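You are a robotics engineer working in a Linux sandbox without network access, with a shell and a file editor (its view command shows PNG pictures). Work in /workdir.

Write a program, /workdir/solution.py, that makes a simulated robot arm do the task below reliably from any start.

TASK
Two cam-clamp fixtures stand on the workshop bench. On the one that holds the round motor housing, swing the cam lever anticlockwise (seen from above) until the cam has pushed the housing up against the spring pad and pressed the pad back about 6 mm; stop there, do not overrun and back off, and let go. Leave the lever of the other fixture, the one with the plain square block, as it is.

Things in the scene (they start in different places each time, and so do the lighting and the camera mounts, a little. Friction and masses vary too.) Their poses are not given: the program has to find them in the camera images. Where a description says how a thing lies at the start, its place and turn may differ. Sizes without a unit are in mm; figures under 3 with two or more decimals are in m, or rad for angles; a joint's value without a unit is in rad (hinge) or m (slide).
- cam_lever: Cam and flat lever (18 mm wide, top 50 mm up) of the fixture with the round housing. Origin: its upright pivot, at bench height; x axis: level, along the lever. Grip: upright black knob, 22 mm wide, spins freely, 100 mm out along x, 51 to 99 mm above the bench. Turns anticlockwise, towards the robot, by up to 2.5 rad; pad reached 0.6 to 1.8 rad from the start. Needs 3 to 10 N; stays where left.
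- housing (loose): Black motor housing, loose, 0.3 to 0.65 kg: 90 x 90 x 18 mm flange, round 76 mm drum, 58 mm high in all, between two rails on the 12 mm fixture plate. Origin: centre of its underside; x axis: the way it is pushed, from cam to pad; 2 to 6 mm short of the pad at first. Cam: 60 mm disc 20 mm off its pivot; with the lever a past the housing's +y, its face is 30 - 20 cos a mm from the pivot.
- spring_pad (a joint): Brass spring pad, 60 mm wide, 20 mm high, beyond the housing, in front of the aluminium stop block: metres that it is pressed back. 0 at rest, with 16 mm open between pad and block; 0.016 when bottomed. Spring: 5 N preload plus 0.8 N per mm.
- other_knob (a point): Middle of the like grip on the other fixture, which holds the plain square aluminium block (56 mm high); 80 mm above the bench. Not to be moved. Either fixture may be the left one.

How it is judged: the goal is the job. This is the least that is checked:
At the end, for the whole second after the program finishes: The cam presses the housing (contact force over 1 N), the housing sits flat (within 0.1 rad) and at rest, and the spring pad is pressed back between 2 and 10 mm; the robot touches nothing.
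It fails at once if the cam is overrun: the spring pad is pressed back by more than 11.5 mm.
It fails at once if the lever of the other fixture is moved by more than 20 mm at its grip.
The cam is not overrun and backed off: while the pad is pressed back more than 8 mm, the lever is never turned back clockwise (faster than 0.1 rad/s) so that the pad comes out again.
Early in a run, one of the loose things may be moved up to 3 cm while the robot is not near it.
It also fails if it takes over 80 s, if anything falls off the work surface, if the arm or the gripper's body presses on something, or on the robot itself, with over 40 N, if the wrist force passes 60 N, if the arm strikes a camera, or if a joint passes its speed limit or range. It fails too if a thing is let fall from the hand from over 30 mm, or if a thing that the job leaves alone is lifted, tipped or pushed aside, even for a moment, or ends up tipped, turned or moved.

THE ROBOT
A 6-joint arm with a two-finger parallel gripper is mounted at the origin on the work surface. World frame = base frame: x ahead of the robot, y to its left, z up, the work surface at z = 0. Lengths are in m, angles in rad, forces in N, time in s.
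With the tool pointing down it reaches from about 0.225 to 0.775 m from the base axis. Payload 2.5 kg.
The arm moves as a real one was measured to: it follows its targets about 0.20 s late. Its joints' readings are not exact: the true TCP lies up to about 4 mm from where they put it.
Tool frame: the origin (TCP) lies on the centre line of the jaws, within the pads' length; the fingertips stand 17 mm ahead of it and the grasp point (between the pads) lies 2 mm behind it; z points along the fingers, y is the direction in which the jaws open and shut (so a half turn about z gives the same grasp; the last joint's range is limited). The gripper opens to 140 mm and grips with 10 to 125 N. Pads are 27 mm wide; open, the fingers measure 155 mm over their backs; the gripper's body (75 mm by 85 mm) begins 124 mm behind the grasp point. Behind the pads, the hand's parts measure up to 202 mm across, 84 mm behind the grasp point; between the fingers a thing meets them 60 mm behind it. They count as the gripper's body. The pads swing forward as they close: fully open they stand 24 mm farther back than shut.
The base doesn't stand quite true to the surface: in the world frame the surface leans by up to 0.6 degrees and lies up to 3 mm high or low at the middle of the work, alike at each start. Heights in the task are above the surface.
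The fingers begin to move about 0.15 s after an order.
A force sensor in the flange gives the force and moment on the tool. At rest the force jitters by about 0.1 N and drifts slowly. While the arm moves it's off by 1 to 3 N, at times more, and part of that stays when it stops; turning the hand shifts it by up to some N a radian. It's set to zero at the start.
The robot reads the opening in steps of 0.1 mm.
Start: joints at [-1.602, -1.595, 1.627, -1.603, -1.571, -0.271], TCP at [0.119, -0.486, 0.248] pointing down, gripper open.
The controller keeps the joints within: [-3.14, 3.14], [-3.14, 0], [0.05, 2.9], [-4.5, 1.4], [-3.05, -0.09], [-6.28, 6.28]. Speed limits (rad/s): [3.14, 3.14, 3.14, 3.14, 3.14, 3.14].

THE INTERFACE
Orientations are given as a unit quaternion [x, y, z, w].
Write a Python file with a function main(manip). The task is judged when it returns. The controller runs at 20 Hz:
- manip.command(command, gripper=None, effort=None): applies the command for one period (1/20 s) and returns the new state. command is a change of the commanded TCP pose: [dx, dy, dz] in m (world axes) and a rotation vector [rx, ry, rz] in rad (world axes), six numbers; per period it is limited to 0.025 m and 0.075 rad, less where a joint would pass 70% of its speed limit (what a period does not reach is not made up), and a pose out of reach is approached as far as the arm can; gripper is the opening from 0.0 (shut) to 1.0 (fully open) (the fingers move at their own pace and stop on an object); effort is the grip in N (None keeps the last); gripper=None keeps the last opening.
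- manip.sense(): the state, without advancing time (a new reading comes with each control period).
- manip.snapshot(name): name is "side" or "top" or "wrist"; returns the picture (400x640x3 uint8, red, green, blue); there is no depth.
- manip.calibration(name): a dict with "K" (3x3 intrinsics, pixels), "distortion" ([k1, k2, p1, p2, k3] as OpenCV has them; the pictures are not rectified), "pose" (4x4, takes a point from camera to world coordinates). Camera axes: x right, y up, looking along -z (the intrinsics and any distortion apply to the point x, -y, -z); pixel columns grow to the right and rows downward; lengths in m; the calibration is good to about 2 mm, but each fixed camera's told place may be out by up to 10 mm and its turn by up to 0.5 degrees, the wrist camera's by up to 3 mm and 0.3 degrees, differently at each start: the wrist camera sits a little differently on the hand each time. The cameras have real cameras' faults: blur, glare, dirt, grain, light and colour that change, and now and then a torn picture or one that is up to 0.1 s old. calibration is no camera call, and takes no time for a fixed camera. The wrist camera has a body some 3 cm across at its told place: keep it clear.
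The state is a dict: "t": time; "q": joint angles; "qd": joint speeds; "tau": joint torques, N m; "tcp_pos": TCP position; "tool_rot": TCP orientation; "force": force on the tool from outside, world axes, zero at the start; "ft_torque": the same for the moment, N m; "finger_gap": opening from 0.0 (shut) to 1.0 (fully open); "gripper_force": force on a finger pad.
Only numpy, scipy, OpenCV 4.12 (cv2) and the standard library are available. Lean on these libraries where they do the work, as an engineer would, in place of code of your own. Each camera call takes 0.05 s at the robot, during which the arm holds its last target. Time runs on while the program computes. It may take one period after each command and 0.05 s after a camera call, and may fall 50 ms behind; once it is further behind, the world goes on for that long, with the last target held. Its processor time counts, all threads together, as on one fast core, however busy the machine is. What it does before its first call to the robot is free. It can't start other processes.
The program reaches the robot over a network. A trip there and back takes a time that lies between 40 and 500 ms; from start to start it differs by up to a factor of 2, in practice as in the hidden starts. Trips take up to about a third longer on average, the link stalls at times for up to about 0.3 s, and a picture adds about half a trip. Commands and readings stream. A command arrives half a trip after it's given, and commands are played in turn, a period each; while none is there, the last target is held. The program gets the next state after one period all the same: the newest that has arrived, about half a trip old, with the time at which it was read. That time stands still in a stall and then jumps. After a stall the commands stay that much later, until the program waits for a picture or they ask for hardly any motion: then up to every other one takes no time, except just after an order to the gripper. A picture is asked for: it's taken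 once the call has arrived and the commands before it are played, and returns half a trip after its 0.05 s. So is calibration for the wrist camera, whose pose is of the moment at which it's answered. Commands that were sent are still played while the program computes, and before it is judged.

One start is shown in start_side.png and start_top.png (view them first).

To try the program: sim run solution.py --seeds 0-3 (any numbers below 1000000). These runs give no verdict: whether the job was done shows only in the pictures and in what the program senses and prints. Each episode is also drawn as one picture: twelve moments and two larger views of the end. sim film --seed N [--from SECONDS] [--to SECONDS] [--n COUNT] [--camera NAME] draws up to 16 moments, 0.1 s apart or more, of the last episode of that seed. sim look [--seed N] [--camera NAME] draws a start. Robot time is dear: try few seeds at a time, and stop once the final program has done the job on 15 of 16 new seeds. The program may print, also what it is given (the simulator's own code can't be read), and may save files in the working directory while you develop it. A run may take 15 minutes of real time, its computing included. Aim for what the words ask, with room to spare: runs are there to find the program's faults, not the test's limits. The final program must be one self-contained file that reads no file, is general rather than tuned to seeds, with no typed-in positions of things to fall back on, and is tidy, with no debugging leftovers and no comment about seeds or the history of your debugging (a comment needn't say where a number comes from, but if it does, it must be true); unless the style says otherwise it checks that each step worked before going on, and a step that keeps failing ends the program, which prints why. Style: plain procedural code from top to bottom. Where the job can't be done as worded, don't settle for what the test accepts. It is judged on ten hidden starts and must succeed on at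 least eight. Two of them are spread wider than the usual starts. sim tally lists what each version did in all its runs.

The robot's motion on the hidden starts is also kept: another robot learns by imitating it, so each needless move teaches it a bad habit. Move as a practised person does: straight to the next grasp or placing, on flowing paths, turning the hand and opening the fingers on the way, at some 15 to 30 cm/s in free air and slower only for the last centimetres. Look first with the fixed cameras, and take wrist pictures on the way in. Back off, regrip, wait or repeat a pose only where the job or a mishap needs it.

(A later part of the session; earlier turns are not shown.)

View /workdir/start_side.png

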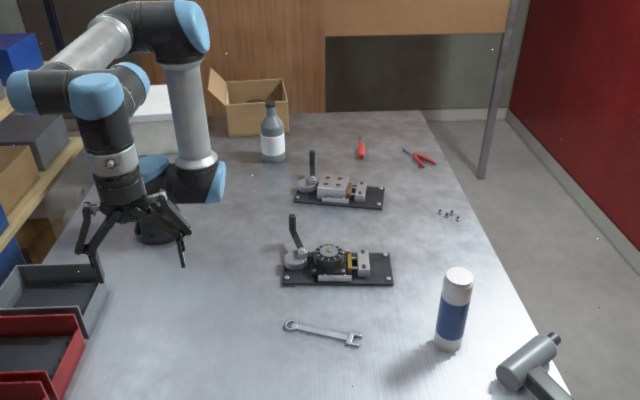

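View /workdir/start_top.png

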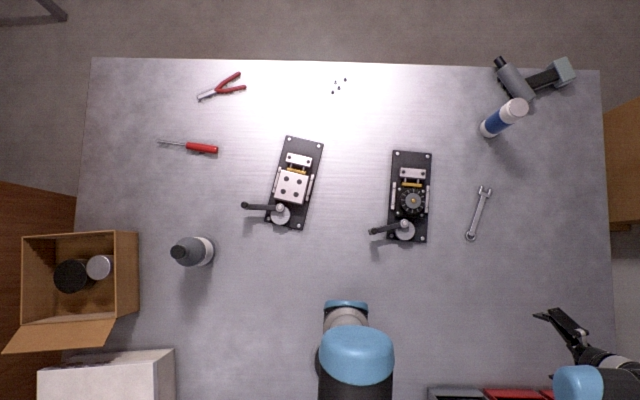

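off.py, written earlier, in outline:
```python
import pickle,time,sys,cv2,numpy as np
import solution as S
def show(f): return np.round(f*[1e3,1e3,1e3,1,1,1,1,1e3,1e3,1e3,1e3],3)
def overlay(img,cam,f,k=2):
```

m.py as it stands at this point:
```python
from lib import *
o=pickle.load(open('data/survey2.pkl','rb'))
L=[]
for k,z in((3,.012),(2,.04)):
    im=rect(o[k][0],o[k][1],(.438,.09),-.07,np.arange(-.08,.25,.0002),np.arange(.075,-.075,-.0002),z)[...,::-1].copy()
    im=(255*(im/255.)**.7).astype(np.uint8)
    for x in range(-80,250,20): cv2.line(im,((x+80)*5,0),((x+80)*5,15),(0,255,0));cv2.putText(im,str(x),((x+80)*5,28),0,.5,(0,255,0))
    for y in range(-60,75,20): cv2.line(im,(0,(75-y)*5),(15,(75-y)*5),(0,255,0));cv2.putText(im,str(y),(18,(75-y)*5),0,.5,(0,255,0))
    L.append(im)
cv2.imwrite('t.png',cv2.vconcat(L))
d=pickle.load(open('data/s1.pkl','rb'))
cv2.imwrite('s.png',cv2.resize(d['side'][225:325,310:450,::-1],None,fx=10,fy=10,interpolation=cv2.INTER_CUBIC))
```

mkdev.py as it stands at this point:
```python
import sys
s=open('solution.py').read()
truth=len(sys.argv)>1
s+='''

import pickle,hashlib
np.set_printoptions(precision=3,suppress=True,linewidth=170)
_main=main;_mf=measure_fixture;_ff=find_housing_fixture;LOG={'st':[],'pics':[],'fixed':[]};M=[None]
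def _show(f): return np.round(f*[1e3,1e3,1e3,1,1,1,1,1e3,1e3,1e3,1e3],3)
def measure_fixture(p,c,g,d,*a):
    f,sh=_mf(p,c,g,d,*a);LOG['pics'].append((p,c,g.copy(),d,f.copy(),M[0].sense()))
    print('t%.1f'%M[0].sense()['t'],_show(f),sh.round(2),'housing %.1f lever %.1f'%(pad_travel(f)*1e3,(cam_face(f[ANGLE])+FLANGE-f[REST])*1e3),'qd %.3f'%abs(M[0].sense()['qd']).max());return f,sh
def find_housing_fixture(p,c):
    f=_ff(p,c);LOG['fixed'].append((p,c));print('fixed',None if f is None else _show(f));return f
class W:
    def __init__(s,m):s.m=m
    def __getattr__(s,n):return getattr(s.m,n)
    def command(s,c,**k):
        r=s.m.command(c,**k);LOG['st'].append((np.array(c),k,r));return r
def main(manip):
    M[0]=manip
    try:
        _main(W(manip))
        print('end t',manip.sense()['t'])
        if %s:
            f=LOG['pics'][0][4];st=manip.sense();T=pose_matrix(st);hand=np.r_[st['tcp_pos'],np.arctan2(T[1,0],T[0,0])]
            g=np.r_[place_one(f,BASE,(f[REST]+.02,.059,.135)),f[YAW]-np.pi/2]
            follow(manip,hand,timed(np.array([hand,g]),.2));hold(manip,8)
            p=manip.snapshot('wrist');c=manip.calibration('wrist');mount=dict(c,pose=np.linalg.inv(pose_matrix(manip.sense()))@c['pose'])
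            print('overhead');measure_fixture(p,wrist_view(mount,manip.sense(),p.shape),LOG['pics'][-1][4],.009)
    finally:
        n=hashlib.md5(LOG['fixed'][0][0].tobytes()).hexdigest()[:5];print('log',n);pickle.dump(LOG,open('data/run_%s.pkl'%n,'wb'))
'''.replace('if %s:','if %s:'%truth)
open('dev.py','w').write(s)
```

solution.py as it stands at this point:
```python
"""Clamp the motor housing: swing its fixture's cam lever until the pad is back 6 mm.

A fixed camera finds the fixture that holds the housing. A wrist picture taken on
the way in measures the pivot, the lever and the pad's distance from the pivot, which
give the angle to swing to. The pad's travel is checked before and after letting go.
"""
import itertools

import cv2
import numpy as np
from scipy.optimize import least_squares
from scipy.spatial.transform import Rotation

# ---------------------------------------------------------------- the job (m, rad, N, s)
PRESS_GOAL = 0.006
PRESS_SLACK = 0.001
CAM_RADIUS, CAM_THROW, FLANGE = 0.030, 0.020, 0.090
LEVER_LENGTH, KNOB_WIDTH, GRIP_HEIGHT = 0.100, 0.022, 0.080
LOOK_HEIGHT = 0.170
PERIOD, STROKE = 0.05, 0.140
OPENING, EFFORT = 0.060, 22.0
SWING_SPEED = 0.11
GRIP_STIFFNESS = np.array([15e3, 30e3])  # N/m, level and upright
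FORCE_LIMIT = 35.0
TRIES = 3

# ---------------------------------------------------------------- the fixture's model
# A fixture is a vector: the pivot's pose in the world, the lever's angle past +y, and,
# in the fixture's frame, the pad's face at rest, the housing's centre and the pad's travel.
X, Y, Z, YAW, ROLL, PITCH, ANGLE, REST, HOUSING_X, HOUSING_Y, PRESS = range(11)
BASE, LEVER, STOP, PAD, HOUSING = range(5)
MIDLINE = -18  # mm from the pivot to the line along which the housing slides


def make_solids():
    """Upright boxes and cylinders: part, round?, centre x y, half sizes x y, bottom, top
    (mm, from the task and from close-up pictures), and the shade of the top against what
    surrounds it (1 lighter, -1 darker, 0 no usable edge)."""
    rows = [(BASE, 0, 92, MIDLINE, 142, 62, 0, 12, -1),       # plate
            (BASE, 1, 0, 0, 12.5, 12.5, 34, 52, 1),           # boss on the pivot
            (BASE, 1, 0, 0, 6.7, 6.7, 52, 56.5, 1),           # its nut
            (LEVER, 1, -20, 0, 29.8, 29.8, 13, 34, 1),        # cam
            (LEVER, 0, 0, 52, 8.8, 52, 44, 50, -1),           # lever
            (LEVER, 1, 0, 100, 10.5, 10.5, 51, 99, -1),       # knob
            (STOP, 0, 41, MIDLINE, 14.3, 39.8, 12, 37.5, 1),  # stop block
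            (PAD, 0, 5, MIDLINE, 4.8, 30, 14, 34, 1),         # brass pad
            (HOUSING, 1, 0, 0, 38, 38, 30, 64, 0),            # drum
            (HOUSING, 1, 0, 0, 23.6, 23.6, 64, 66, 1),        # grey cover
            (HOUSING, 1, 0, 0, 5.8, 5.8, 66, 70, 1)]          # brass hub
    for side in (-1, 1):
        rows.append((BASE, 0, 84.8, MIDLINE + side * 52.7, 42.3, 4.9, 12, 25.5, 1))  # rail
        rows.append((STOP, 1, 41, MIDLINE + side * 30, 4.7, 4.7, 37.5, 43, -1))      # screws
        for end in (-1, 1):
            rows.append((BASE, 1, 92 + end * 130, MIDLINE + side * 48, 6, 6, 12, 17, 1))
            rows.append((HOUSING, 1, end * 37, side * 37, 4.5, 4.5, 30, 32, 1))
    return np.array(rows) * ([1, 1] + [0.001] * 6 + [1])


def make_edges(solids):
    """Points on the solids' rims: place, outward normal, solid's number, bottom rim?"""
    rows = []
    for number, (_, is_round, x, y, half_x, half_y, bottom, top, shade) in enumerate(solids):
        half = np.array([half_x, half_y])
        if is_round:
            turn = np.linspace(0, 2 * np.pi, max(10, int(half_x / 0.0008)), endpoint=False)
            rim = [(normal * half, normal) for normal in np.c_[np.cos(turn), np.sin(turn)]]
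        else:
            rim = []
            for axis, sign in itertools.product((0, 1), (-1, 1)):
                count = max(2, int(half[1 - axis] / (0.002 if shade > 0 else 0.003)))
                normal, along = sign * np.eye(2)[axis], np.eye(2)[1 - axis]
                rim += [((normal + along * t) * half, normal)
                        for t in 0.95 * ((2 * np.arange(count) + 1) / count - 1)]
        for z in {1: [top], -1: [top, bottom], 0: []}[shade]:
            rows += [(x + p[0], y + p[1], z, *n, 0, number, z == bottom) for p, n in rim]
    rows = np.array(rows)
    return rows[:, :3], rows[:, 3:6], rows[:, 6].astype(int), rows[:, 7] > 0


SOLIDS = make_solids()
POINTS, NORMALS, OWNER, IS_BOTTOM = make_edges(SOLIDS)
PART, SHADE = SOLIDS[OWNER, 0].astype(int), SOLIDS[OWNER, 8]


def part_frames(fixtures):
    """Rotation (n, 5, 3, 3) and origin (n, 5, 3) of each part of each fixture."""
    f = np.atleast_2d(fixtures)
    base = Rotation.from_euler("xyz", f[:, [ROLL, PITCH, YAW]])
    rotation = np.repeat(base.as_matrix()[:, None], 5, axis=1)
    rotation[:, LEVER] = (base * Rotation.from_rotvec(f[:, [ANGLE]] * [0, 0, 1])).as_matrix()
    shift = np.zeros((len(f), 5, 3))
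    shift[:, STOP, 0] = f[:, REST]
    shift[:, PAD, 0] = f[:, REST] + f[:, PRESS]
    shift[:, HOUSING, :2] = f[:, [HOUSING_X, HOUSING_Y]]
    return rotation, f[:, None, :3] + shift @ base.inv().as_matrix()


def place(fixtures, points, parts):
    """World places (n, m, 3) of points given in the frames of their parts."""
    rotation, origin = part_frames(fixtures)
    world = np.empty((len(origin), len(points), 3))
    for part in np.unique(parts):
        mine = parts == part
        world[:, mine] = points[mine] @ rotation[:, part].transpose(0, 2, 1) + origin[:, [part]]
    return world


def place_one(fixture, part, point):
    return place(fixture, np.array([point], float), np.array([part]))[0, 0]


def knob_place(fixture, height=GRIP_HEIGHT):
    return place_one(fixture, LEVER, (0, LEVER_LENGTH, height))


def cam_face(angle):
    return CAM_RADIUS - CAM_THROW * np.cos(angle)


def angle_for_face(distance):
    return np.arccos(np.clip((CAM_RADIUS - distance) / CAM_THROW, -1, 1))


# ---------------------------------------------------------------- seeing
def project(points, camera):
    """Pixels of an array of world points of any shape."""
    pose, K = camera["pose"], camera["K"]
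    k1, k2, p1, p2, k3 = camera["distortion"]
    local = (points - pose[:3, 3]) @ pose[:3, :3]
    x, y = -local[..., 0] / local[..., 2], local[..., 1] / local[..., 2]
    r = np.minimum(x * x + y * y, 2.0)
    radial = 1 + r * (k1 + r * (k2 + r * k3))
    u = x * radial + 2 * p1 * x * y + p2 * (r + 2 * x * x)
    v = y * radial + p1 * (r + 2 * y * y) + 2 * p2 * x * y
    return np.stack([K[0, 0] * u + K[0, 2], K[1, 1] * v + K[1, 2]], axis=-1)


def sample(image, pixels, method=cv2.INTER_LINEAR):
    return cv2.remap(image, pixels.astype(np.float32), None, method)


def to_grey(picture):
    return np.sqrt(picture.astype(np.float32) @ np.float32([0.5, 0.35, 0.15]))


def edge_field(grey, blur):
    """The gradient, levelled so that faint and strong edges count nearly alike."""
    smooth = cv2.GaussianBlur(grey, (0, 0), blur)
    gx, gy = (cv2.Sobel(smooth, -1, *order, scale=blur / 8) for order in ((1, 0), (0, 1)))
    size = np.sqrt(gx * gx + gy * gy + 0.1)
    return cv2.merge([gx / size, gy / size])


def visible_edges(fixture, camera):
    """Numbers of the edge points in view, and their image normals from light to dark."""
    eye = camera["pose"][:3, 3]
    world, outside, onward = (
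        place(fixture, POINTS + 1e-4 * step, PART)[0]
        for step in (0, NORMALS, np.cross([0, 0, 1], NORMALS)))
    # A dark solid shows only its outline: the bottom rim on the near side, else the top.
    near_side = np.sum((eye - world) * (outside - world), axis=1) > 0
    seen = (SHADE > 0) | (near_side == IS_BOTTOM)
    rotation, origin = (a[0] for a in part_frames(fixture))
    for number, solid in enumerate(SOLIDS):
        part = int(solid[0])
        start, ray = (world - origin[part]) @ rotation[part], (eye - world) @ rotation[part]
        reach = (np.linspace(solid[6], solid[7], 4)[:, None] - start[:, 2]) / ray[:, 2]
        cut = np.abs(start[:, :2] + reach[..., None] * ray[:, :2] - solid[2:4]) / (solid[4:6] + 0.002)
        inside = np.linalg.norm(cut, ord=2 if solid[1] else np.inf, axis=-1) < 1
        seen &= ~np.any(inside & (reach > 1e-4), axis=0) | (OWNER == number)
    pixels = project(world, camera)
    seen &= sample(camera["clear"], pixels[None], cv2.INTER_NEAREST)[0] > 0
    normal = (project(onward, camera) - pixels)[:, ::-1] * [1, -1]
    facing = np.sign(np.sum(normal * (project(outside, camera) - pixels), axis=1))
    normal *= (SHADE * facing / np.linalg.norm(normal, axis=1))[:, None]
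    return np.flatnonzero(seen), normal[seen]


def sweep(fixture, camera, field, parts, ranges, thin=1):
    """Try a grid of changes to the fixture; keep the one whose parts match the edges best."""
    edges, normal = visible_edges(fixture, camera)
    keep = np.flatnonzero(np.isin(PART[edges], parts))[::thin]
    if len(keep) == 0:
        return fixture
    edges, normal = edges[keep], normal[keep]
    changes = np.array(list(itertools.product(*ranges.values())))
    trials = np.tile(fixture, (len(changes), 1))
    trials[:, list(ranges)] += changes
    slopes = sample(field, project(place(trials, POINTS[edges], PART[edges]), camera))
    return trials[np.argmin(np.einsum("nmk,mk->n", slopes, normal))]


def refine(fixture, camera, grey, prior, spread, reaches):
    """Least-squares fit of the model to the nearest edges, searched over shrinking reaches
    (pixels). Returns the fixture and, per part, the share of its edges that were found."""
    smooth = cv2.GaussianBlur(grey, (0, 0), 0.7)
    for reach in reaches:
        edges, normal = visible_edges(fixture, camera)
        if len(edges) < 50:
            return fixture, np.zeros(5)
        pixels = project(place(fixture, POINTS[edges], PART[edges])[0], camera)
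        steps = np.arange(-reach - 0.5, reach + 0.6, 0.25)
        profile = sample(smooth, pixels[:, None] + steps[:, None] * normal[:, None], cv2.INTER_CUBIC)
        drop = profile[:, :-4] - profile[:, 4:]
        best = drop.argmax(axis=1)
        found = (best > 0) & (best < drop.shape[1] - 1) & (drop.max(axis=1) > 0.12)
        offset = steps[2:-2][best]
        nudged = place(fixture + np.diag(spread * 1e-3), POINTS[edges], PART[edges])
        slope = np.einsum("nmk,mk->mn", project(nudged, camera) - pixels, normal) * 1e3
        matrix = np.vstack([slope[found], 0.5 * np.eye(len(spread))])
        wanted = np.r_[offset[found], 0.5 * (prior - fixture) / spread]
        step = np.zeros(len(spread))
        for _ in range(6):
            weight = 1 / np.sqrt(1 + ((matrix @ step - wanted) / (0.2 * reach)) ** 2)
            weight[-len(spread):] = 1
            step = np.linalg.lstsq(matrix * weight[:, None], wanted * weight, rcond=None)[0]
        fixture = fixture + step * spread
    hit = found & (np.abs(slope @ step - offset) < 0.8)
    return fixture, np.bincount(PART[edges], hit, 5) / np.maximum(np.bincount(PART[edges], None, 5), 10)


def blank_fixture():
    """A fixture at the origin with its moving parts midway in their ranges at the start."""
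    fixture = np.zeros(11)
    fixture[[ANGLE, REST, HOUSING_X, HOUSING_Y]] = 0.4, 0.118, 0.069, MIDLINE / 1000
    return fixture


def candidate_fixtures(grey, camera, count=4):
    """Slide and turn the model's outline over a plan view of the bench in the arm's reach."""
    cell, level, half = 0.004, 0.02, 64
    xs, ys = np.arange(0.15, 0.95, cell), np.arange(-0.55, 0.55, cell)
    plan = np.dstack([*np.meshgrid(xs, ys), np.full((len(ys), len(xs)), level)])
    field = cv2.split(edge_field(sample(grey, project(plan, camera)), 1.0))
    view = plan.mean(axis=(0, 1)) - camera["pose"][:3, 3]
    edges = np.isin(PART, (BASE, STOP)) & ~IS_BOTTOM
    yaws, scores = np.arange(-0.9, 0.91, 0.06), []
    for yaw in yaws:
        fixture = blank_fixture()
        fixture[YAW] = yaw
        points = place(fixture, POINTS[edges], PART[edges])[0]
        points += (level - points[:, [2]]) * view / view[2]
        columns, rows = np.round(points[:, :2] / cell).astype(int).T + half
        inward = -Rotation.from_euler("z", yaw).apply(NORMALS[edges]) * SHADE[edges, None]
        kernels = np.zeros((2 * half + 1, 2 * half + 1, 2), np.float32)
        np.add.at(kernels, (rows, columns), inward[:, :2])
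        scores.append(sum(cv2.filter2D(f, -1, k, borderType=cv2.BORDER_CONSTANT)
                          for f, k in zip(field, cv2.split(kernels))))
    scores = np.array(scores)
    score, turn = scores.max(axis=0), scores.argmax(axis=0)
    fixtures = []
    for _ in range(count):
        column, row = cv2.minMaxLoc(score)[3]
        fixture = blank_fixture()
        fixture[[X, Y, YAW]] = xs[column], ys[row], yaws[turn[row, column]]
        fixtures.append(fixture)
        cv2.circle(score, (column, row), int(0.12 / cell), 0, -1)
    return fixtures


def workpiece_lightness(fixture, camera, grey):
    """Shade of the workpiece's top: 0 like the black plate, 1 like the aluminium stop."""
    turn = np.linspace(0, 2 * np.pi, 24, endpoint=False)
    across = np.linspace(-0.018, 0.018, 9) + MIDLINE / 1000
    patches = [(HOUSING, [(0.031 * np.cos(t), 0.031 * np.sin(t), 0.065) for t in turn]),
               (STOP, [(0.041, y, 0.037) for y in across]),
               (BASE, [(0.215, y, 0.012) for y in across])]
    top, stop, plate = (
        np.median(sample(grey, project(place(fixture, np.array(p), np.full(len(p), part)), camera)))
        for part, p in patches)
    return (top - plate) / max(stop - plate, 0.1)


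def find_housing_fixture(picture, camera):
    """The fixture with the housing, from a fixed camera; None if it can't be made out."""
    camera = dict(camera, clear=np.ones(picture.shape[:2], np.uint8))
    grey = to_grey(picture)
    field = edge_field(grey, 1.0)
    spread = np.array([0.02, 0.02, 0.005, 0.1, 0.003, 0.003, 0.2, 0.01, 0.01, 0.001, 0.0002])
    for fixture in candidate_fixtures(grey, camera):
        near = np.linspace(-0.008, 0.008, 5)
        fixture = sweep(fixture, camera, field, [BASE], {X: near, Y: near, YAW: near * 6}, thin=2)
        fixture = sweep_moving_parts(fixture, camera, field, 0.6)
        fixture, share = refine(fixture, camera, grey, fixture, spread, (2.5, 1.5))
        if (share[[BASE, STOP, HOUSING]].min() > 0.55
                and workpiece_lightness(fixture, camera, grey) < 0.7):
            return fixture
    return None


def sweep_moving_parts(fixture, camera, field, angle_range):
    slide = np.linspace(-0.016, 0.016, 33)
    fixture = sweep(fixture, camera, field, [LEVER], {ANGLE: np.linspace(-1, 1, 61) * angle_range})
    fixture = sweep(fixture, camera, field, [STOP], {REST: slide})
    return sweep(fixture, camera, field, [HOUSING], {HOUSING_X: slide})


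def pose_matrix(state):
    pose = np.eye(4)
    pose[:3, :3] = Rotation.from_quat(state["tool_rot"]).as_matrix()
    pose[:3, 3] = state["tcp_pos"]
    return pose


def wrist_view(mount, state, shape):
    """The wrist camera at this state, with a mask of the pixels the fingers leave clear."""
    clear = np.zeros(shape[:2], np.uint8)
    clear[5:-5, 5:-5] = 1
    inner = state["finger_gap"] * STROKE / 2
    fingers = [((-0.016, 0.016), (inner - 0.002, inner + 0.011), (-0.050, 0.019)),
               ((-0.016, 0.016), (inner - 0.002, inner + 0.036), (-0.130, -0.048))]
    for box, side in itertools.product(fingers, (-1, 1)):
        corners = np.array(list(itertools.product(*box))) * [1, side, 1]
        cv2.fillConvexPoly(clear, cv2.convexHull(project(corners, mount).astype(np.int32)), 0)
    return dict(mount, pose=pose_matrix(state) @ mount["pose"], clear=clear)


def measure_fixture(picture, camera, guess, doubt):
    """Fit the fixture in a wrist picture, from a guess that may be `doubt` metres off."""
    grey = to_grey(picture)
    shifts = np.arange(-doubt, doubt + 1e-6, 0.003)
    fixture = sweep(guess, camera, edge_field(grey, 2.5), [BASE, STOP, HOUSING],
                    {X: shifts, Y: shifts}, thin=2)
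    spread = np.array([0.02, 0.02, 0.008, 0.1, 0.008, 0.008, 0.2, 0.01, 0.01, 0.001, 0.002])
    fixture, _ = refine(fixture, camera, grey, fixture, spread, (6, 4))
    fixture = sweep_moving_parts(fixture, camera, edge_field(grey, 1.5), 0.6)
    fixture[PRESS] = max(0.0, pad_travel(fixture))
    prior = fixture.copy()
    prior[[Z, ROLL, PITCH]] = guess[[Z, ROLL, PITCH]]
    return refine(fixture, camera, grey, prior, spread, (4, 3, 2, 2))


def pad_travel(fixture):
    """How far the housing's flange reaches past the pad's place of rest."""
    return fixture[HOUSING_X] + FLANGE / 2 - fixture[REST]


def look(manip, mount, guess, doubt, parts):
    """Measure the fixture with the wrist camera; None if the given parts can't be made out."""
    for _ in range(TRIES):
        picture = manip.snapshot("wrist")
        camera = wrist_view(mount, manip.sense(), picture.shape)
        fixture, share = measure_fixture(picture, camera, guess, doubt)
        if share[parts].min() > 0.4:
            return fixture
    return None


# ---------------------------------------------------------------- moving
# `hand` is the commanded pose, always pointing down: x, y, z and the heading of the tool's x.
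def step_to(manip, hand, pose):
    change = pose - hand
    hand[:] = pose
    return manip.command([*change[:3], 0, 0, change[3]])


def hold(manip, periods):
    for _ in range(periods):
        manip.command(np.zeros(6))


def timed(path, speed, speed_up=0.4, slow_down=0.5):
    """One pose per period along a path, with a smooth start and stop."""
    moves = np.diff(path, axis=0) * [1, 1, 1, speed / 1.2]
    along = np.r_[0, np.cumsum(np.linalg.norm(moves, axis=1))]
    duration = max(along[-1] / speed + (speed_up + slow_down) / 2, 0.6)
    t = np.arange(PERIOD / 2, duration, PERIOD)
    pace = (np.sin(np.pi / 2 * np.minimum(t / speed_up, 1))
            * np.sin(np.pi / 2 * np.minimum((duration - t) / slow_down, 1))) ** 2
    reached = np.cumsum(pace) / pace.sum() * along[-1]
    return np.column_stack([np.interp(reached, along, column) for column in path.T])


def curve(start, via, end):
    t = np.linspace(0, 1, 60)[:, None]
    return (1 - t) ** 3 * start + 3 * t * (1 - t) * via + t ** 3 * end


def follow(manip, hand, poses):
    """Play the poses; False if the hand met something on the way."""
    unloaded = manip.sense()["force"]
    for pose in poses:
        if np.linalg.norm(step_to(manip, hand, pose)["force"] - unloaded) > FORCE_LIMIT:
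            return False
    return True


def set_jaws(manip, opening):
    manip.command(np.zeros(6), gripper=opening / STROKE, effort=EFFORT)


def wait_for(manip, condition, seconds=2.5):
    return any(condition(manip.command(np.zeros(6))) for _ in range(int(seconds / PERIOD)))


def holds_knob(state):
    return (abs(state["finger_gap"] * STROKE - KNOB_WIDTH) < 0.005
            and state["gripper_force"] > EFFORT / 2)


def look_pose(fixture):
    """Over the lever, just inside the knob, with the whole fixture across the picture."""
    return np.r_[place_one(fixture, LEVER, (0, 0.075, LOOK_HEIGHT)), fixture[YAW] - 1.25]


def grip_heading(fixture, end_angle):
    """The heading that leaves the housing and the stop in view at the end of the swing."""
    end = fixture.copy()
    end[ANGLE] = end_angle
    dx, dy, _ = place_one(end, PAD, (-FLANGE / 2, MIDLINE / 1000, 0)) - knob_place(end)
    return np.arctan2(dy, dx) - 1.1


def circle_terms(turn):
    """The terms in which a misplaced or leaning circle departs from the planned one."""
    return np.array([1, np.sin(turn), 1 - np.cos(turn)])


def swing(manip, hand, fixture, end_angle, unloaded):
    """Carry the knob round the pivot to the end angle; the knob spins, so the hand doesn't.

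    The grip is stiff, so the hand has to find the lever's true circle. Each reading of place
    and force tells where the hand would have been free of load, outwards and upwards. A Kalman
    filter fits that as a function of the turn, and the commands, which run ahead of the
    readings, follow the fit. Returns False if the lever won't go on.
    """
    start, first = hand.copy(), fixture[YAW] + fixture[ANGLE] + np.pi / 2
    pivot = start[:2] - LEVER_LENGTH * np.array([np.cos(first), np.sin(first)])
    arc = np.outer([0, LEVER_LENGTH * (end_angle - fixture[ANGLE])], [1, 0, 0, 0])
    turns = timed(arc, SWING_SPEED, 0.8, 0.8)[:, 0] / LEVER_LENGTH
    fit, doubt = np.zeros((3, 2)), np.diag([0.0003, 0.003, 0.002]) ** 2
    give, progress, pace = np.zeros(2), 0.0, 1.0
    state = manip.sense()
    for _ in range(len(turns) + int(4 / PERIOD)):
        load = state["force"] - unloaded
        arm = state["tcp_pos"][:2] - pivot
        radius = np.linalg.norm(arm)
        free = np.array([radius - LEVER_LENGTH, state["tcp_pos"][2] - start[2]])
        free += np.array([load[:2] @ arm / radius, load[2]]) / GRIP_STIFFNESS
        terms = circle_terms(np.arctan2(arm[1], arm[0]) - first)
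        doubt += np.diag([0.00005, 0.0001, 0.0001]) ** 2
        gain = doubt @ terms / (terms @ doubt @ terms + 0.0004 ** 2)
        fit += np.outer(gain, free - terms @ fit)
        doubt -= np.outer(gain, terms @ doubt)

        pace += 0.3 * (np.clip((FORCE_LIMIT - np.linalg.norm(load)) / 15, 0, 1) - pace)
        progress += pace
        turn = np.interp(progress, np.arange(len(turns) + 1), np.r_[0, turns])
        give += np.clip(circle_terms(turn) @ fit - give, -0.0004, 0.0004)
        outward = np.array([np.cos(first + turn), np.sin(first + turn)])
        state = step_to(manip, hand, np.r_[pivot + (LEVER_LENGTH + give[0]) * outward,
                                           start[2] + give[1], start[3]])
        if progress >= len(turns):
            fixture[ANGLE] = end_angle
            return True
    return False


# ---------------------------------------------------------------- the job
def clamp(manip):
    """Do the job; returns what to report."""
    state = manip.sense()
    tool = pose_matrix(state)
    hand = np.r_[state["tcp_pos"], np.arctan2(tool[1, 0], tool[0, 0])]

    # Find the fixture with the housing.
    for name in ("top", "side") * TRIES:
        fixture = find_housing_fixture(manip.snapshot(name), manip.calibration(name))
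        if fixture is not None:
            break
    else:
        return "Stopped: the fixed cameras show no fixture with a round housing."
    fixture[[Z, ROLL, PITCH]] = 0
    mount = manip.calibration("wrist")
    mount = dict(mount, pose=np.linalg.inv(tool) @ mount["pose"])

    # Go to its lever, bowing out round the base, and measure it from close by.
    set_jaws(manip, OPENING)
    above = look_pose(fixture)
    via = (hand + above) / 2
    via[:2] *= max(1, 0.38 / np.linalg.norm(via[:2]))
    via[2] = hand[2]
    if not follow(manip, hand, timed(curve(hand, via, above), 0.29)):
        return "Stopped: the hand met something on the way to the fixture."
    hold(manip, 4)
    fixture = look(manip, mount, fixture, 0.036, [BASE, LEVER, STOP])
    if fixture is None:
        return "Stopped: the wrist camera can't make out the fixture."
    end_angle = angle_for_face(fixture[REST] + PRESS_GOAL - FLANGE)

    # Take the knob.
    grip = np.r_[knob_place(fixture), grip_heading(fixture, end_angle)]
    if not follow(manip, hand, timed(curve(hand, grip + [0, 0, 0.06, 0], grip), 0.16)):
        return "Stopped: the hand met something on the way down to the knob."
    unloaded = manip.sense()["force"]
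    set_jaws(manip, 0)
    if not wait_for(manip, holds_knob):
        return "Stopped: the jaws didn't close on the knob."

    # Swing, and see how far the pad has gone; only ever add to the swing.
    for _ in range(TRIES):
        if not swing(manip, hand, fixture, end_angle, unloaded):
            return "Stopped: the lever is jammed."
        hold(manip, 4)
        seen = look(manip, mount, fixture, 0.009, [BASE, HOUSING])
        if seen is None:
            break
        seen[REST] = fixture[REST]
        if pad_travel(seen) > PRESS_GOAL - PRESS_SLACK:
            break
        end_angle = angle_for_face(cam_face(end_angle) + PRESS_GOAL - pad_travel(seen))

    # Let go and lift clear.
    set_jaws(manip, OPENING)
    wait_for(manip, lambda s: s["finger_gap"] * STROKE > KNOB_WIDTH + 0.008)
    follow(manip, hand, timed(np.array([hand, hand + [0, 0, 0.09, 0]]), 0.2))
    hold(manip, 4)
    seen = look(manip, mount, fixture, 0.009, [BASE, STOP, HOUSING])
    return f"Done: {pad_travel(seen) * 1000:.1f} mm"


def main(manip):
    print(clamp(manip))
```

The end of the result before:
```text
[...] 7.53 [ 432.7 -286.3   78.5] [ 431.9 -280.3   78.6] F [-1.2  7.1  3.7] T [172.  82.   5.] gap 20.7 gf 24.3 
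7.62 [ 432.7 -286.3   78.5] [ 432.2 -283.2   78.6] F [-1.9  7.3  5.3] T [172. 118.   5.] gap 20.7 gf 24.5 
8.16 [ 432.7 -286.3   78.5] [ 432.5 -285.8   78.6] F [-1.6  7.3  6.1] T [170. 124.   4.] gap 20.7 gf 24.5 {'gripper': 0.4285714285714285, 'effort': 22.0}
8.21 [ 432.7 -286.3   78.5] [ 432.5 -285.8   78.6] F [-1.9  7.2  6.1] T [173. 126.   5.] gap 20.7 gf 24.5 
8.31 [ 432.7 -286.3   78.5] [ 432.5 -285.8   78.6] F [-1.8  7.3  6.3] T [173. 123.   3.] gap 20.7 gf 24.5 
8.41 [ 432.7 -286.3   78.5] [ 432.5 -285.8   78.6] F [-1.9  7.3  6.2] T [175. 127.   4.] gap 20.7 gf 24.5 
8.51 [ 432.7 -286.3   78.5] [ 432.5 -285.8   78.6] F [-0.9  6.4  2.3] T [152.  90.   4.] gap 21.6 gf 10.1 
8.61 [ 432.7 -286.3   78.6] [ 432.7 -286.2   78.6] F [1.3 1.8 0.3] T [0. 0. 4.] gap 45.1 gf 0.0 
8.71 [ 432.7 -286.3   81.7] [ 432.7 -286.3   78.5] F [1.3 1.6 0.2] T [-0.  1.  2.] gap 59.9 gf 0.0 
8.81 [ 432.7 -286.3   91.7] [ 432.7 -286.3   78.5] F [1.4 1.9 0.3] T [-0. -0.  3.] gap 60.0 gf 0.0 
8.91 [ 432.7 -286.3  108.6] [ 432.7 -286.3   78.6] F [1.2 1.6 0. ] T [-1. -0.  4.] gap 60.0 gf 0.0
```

```bash
cd /workdir; cat > pv.py <<'E'
from off import *
L=[]
for a in sys.argv[1:]:
    n,k=a.split(':');p,c,g,d,f,s=pickle.load(open(f'data/run_{n}.pkl','rb'))['pics'][int(k)];L.append(overlay(p,c,f,1.5))
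if len(L)%2:L.append(L[0]*0)
cv2.imwrite('t.png',cv2.vconcat([cv2.hconcat(L[i:i+2]) for i in range(0,len(L),2)]))
E
python3 pv.py 6f3e2:0 6f3e2:1 6f3e2:2 6f3e2:3 0ec77:1 0ec77:2
```

View /workdir/t.png

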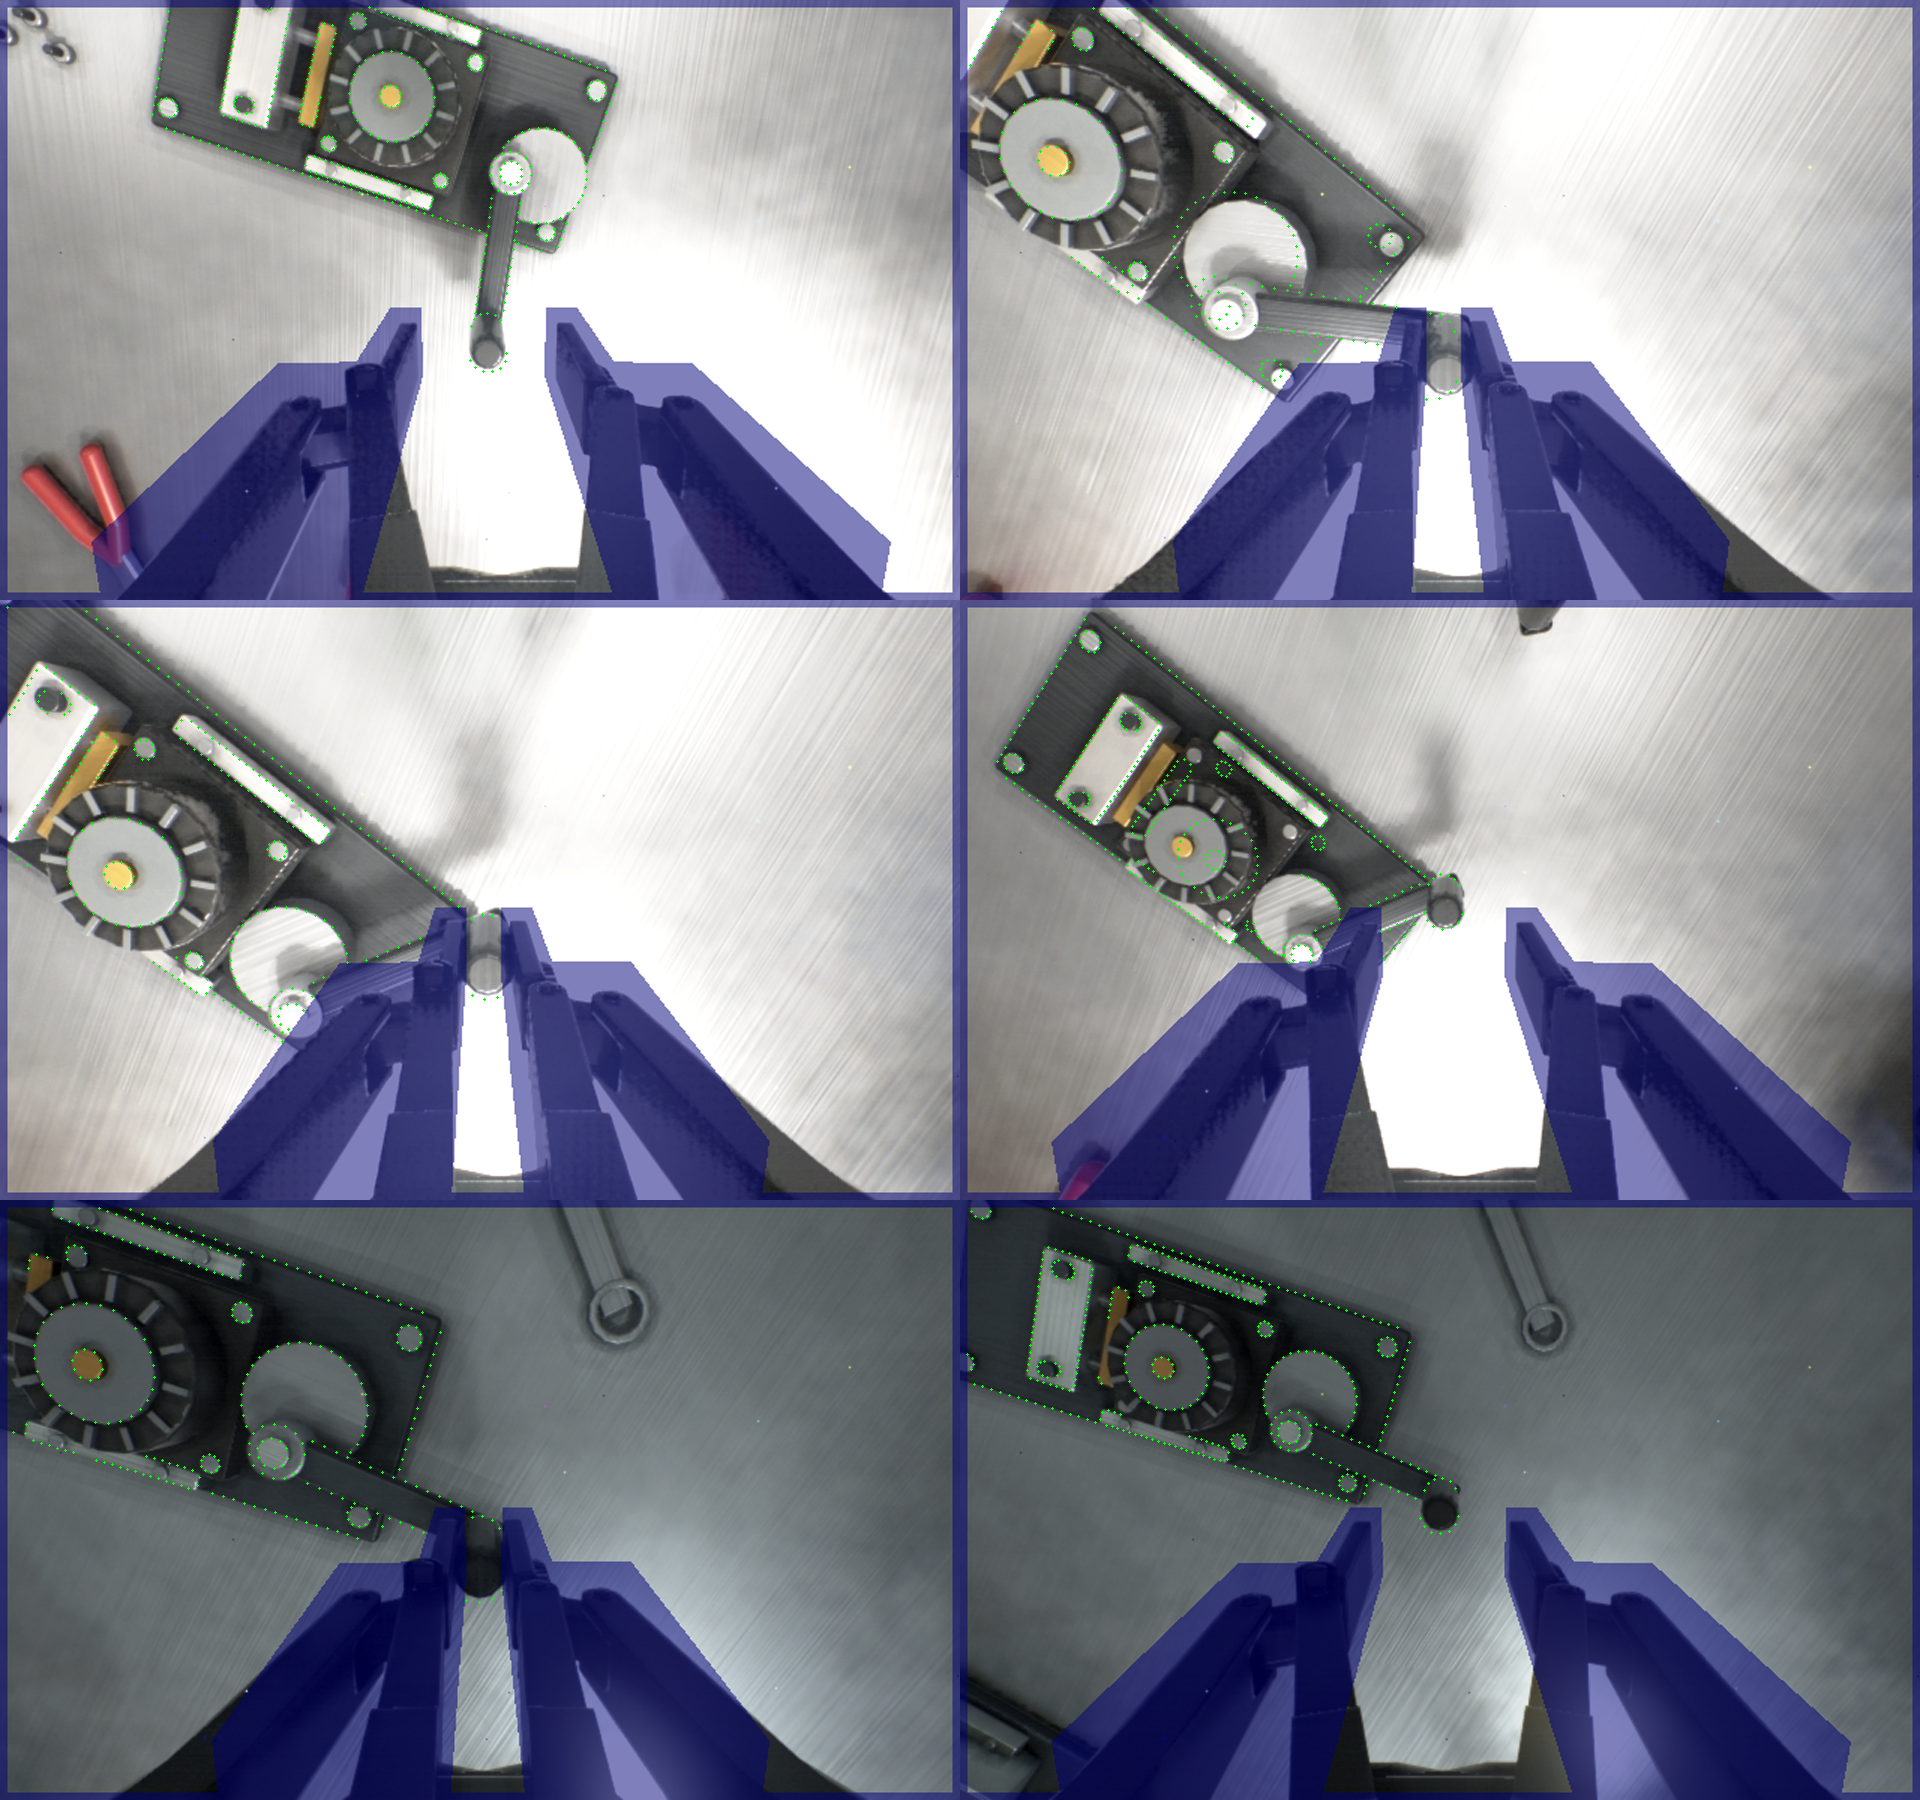

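```bash
cd /workdir; python3 - <<'E'
s=open('solution.py').read()
def rep(a,b):
    global s
    assert s.count(a)==1,a
    s=s.replace(a,b)
rep('''BASE, LEVER, STOP, PAD, HOUSING = range(5)
''','''BASE, LEVER, STOP, PAD, HOUSING = range(5)
# How far each entry may be off (one sigma) before, and after, a first close look.
ROUGH = np.array([0.012, 0.012, 0.005, 0.05, 0.005, 0.005, 0.2, 0.005, 0.006, 0.001, 0.001])
KNOWN = np.array([0.002, 0.002, 0.002, 0.01, 0.003, 0.003, 0.1, 1e-5, 0.002, 0.002, 0.002])
''')
rep('''    spread = np.array([0.02, 0.02, 0.005, 0.1, 0.003, 0.003, 0.2, 0.01, 0.01, 0.001, 0.0002])
''','')
rep('''sweep_moving_parts(fixture, camera, field, 0.6)
        fixture, share = refine(fixture, camera, grey, fixture, spread, (2.5, 1.5))''','''sweep_moving_parts(fixture, camera, field, ROUGH)
        fixture, share = refine(fixture, camera, grey, fixture, ROUGH, (2.5, 1.5))''')
i=s.index('def sweep_moving_parts');j=s.index('def pose_matrix')
s=s[:i]+s[j:]
rep('def refine(','''def sweep_moving_parts(fixture, camera, field, spread):
    for part, entry in ((LEVER, ANGLE), (STOP, REST), (HOUSING, HOUSING_X)):
        fixture = sweep(fixture, camera, field, [part], {entry: np.linspace(-3, 3, 49) * spread[entry]})
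    return fixture


def refine(''')
i=s.index('def measure_fixture');j=s.index('# ---------------------------------------------------------------- moving')
s=s[:i]+'''def measure_fixture(picture, camera, guess, spread):
    """Fit the fixture in a wrist picture, starting from a guess."""
    grey = to_grey(picture)
    shifts = np.arange(-3 * spread[X], 3 * spread[X] + 1e-6, 0.003)
    fixture = sweep(guess, camera, edge_field(grey, 2.5), [BASE, STOP], {X: shifts, Y: shifts}, thin=2)
    fixture, _ = refine(fixture, camera, grey, guess, spread, (6, 4))
    fixture = sweep_moving_parts(fixture, camera, edge_field(grey, 1.5), spread)
    fixture[PRESS] = max(0.0, travel_by_housing(fixture))
    prior = np.r_[guess[:ANGLE], fixture[ANGLE:]]
    return refine(fixture, camera, grey, prior, spread, (4, 3, 2, 2))


def look(manip, mount, guess, spread, parts):
    """Measure the fixture with the wrist camera; None if the given parts can't be made out."""
    hold(manip, SETTLE_PERIODS)
    for _ in range(TRIES):
        picture = manip.snapshot("wrist")
        camera = wrist_view(mount, manip.sense(), picture.shape)
        fixture, share = measure_fixture(picture, camera, guess, spread)
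        if np.all(share[parts] >= ENOUGH_EDGES[parts]):
            return fixture
    return None


'''+s[j:]
rep('''def angle_for_face(distance):
    return np.arccos(np.clip((CAM_RADIUS - distance) / CAM_THROW, -1, 1))
''','''def angle_for_travel(fixture, travel):
    face = fixture[REST] + travel - FLANGE
    return np.arccos(np.clip((CAM_RADIUS - face) / CAM_THROW, -1, 1))


def travel_by_lever(fixture):
    """The pad's travel as the lever's angle has it; negative while the pad isn't reached."""
    return cam_face(fixture[ANGLE]) + FLANGE - fixture[REST]


def travel_by_housing(fixture):
    """The same as the housing's place has it."""
    return fixture[HOUSING_X] + FLANGE / 2 - fixture[REST]


def turned(fixture, angle):
    """The fixture as it should be once the lever has been swung on to this angle."""
    after = fixture.copy()
    after[ANGLE] = angle
    after[HOUSING_X] = max(fixture[HOUSING_X], cam_face(angle) + FLANGE / 2)
    after[PRESS] = max(0.0, travel_by_housing(after))
    return after
''')
rep("MIDLINE = -18","ENOUGH_EDGES = np.array([0.6, 0.3, 0.45, 0.45, 0.55])  # share of a part's edges to be found\nMIDLINE = -18")
rep("TRIES = 3","SETTLE_PERIODS = 4\nTRIES = 3")
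rep("(0, 0.075, LOOK_HEIGHT)), fixture[YAW] - 1.25]","(0, 0.060, LOOK_HEIGHT)), fixture[YAW] - 1.35]")
rep('''    end = fixture.copy()
    end[ANGLE] = end_angle
    dx, dy, _ = place_one(end, PAD, (-FLANGE / 2, MIDLINE / 1000, 0)) - knob_place(end)
''','''    end = turned(fixture, end_angle)
    dx, dy, _ = place_one(end, HOUSING, (0, 0, 0)) - knob_place(end)
''')
rep("Returns False if the lever won't go on.","Returns the angle reached, which is short if the lever jams.")
rep('''            fixture[ANGLE] = end_angle
            return True
    return False
''','''            break
    return fixture[ANGLE] + turn
''')
rep("timed(arc, SWING_SPEED, 0.8, 0.8)","timed(arc, SWING_SPEED, 1.0, 0.7)")
i=s.index('# ---------------------------------------------------------------- the job\ndef clamp')
s=s[:i]+'''# ---------------------------------------------------------------- the job
def press_pad(manip, hand, mount, fixture, unloaded):
    """With the knob in hand, swing to the goal and check; the lever is never turned back."""
    for _ in range(TRIES):
        reached = swing(manip, hand, fixture, angle_for_travel(fixture, PRESS_GOAL), unloaded)
        fixture = turned(fixture, reached)
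        seen = look(manip, mount, fixture, KNOWN, [BASE, LEVER, HOUSING])
        # Swing on only if the lever and the housing both say that the pad is short.
        if seen is None or max(travel_by_lever(seen), travel_by_housing(seen)) > PRESS_GOAL - PRESS_SLACK:
            break
        fixture = seen
    return fixture


def main(manip):
    state = manip.sense()
    tool = pose_matrix(state)
    hand = np.r_[state["tcp_pos"], np.arctan2(tool[1, 0], tool[0, 0])]

    # Find the fixture with the housing.
    for name in ("top", "side") * TRIES:
        fixture = find_housing_fixture(manip.snapshot(name), manip.calibration(name))
        if fixture is not None:
            break
    else:
        print("Stopped: the fixed cameras show no fixture with a round housing.")
        return
    fixture[[Z, ROLL, PITCH]] = 0
    mount = manip.calibration("wrist")
    mount = dict(mount, pose=np.linalg.inv(tool) @ mount["pose"])

    # Go to its lever, bowing out round the base, and measure it from close by.
    set_jaws(manip, OPENING)
    above = look_pose(fixture)
    via = (hand + above) / 2
    via[:2] *= max(1, 0.38 / np.linalg.norm(via[:2]))
    via[2] = hand[2]
    if not follow(manip, hand, timed(curve(hand, via, above), 0.29)):
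        print("Stopped: the hand met something on the way to the fixture.")
        return
    fixture = look(manip, mount, fixture, ROUGH, [BASE, LEVER, STOP])
    if fixture is None:
        print("Stopped: the wrist camera can't make out the fixture.")
        return

    for _ in range(TRIES):
        # Take the knob and swing the lever.
        grip = np.r_[knob_place(fixture), grip_heading(fixture, angle_for_travel(fixture, PRESS_GOAL))]
        trouble = "the hand met something on the way down to the knob"
        if follow(manip, hand, timed(curve(hand, grip + [0, 0, 0.06, 0], grip), 0.16)):
            unloaded = manip.sense()["force"]
            set_jaws(manip, 0)
            trouble = "the jaws didn't close on the knob"
            if wait_for(manip, holds_knob):
                fixture = press_pad(manip, hand, mount, fixture, unloaded)
                trouble = "the lever doesn't go far enough"

        # Let go, lift clear and see how it stands.
        set_jaws(manip, OPENING)
        if not wait_for(manip, lambda s: s["finger_gap"] * STROKE > KNOB_WIDTH + 0.003):
            print("Stopped: the jaws don't open.")
            return
        follow(manip, hand, timed(np.array([hand, np.r_[hand[:2], LOOK_HEIGHT, hand[3]]]), 0.2))
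        fixture = look(manip, mount, fixture, KNOWN, [BASE, LEVER, HOUSING])
        if fixture is None:
            print("Stopped: after letting go, the wrist camera can't make out how the pad stands.")
            return
        if max(travel_by_lever(fixture), travel_by_housing(fixture)) > PRESS_GOAL - 2 * PRESS_SLACK:
            travel = travel_by_housing(fixture)
            verdict = "Done" if abs(travel - PRESS_GOAL) < 2 * PRESS_SLACK else "Off the goal, left as it is"
            print(f"{verdict}: the pad is pressed back {travel * 1000:.1f} mm.")
            return
    print(f"Stopped: {trouble}.")
'''
open('solution.py','w').write(s)
s=open('mkdev.py').read()
s=s.replace("pad_travel(f)","travel_by_housing(f)").replace("LOG['pics'][-1][4],.009)","LOG['pics'][-1][4],np.where(np.arange(11)==REST,.003,KNOWN))")
s=s.replace("open('dev.py','w')","s=s.replace('    return fixture[ANGLE] + turn','    print(\"fit\",fit.T.ravel()*1e3,\"end %.3f\"%end_angle);return fixture[ANGLE] + turn')\nopen('dev.py','w')")
open('mkdev.py','w').write(s)
E
cat > m.py <<'E'
from off import *
for n in('6f3e2','0ec77'):
    L=pickle.load(open(f'data/run_{n}.pkl','rb'))['pics']
    p,c,g,d,f,s=L[0];f0,sh=S.measure_fixture(p,c,g,S.ROUGH);print(show(f0),sh)
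    g=S.turned(f0,S.angle_for_travel(f0,.006))
    for p,c,_,d,f,s in L[1:4]:
        f,sh=S.measure_fixture(p,c,g,S.KNOWN);print(show(f),sh.round(2),S.travel_by_lever(f),S.travel_by_housing(f))
E
python3 m.py
```

```text
[551.007  94.452  -3.023  -0.245  -0.009   0.      0.174 125.063  77.27  -18.412   0.025] [0.9434 0.7761 1.     1.     1.    ]
[548.538  93.757  -3.951  -0.245  -0.006   0.002   2.158 125.031  86.63  -16.025   6.911] [0.83 0.75 0.8  0.9  0.93] 0.006044666697422901 0.006599365554560033
[548.855  94.42   -4.65   -0.247  -0.003   0.001   2.664 125.092  93.119 -15.725  13.457] [0.62 0.87 0.51 0.94 0.84] 0.01266817842842935 0.01302714360391885
[548.754  94.114  -3.063  -0.247  -0.009   0.002   2.555 125.047  92.45  -16.319  12.584] [0.67 0.17 0.78 1.   0.97] 0.011604860905611969 0.012402784686566803
[ 534.191 -272.007   -2.772    0.221   -0.001    0.008    0.279  112.373   62.538  -17.736   -0.01 ] [0.9891 0.7385 0.9048 1.     1.    ]
[ 533.276 -272.554   -3.142    0.219   -0.004    0.005    1.468  112.373   72.92   -15.454    5.468] [0.82 0.6  0.   0.4  0.97] 0.005567193306712362 0.005547683763679825
[ 532.583 -272.273   -1.994    0.22    -0.003    0.008    1.472  112.399   72.867  -15.479    5.643] [0.97 0.59 0.82 1.   0.99] 0.005621906703883572 0.005468410963063691
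[ 534.119 -273.846   -1.464    0.22    -0.002    0.009    1.474  112.404   72.736  -15.548    5.323] [0.92 0.81 0.86 1.   1.  ] 0.005663733892089323 0.005331758012731558
```

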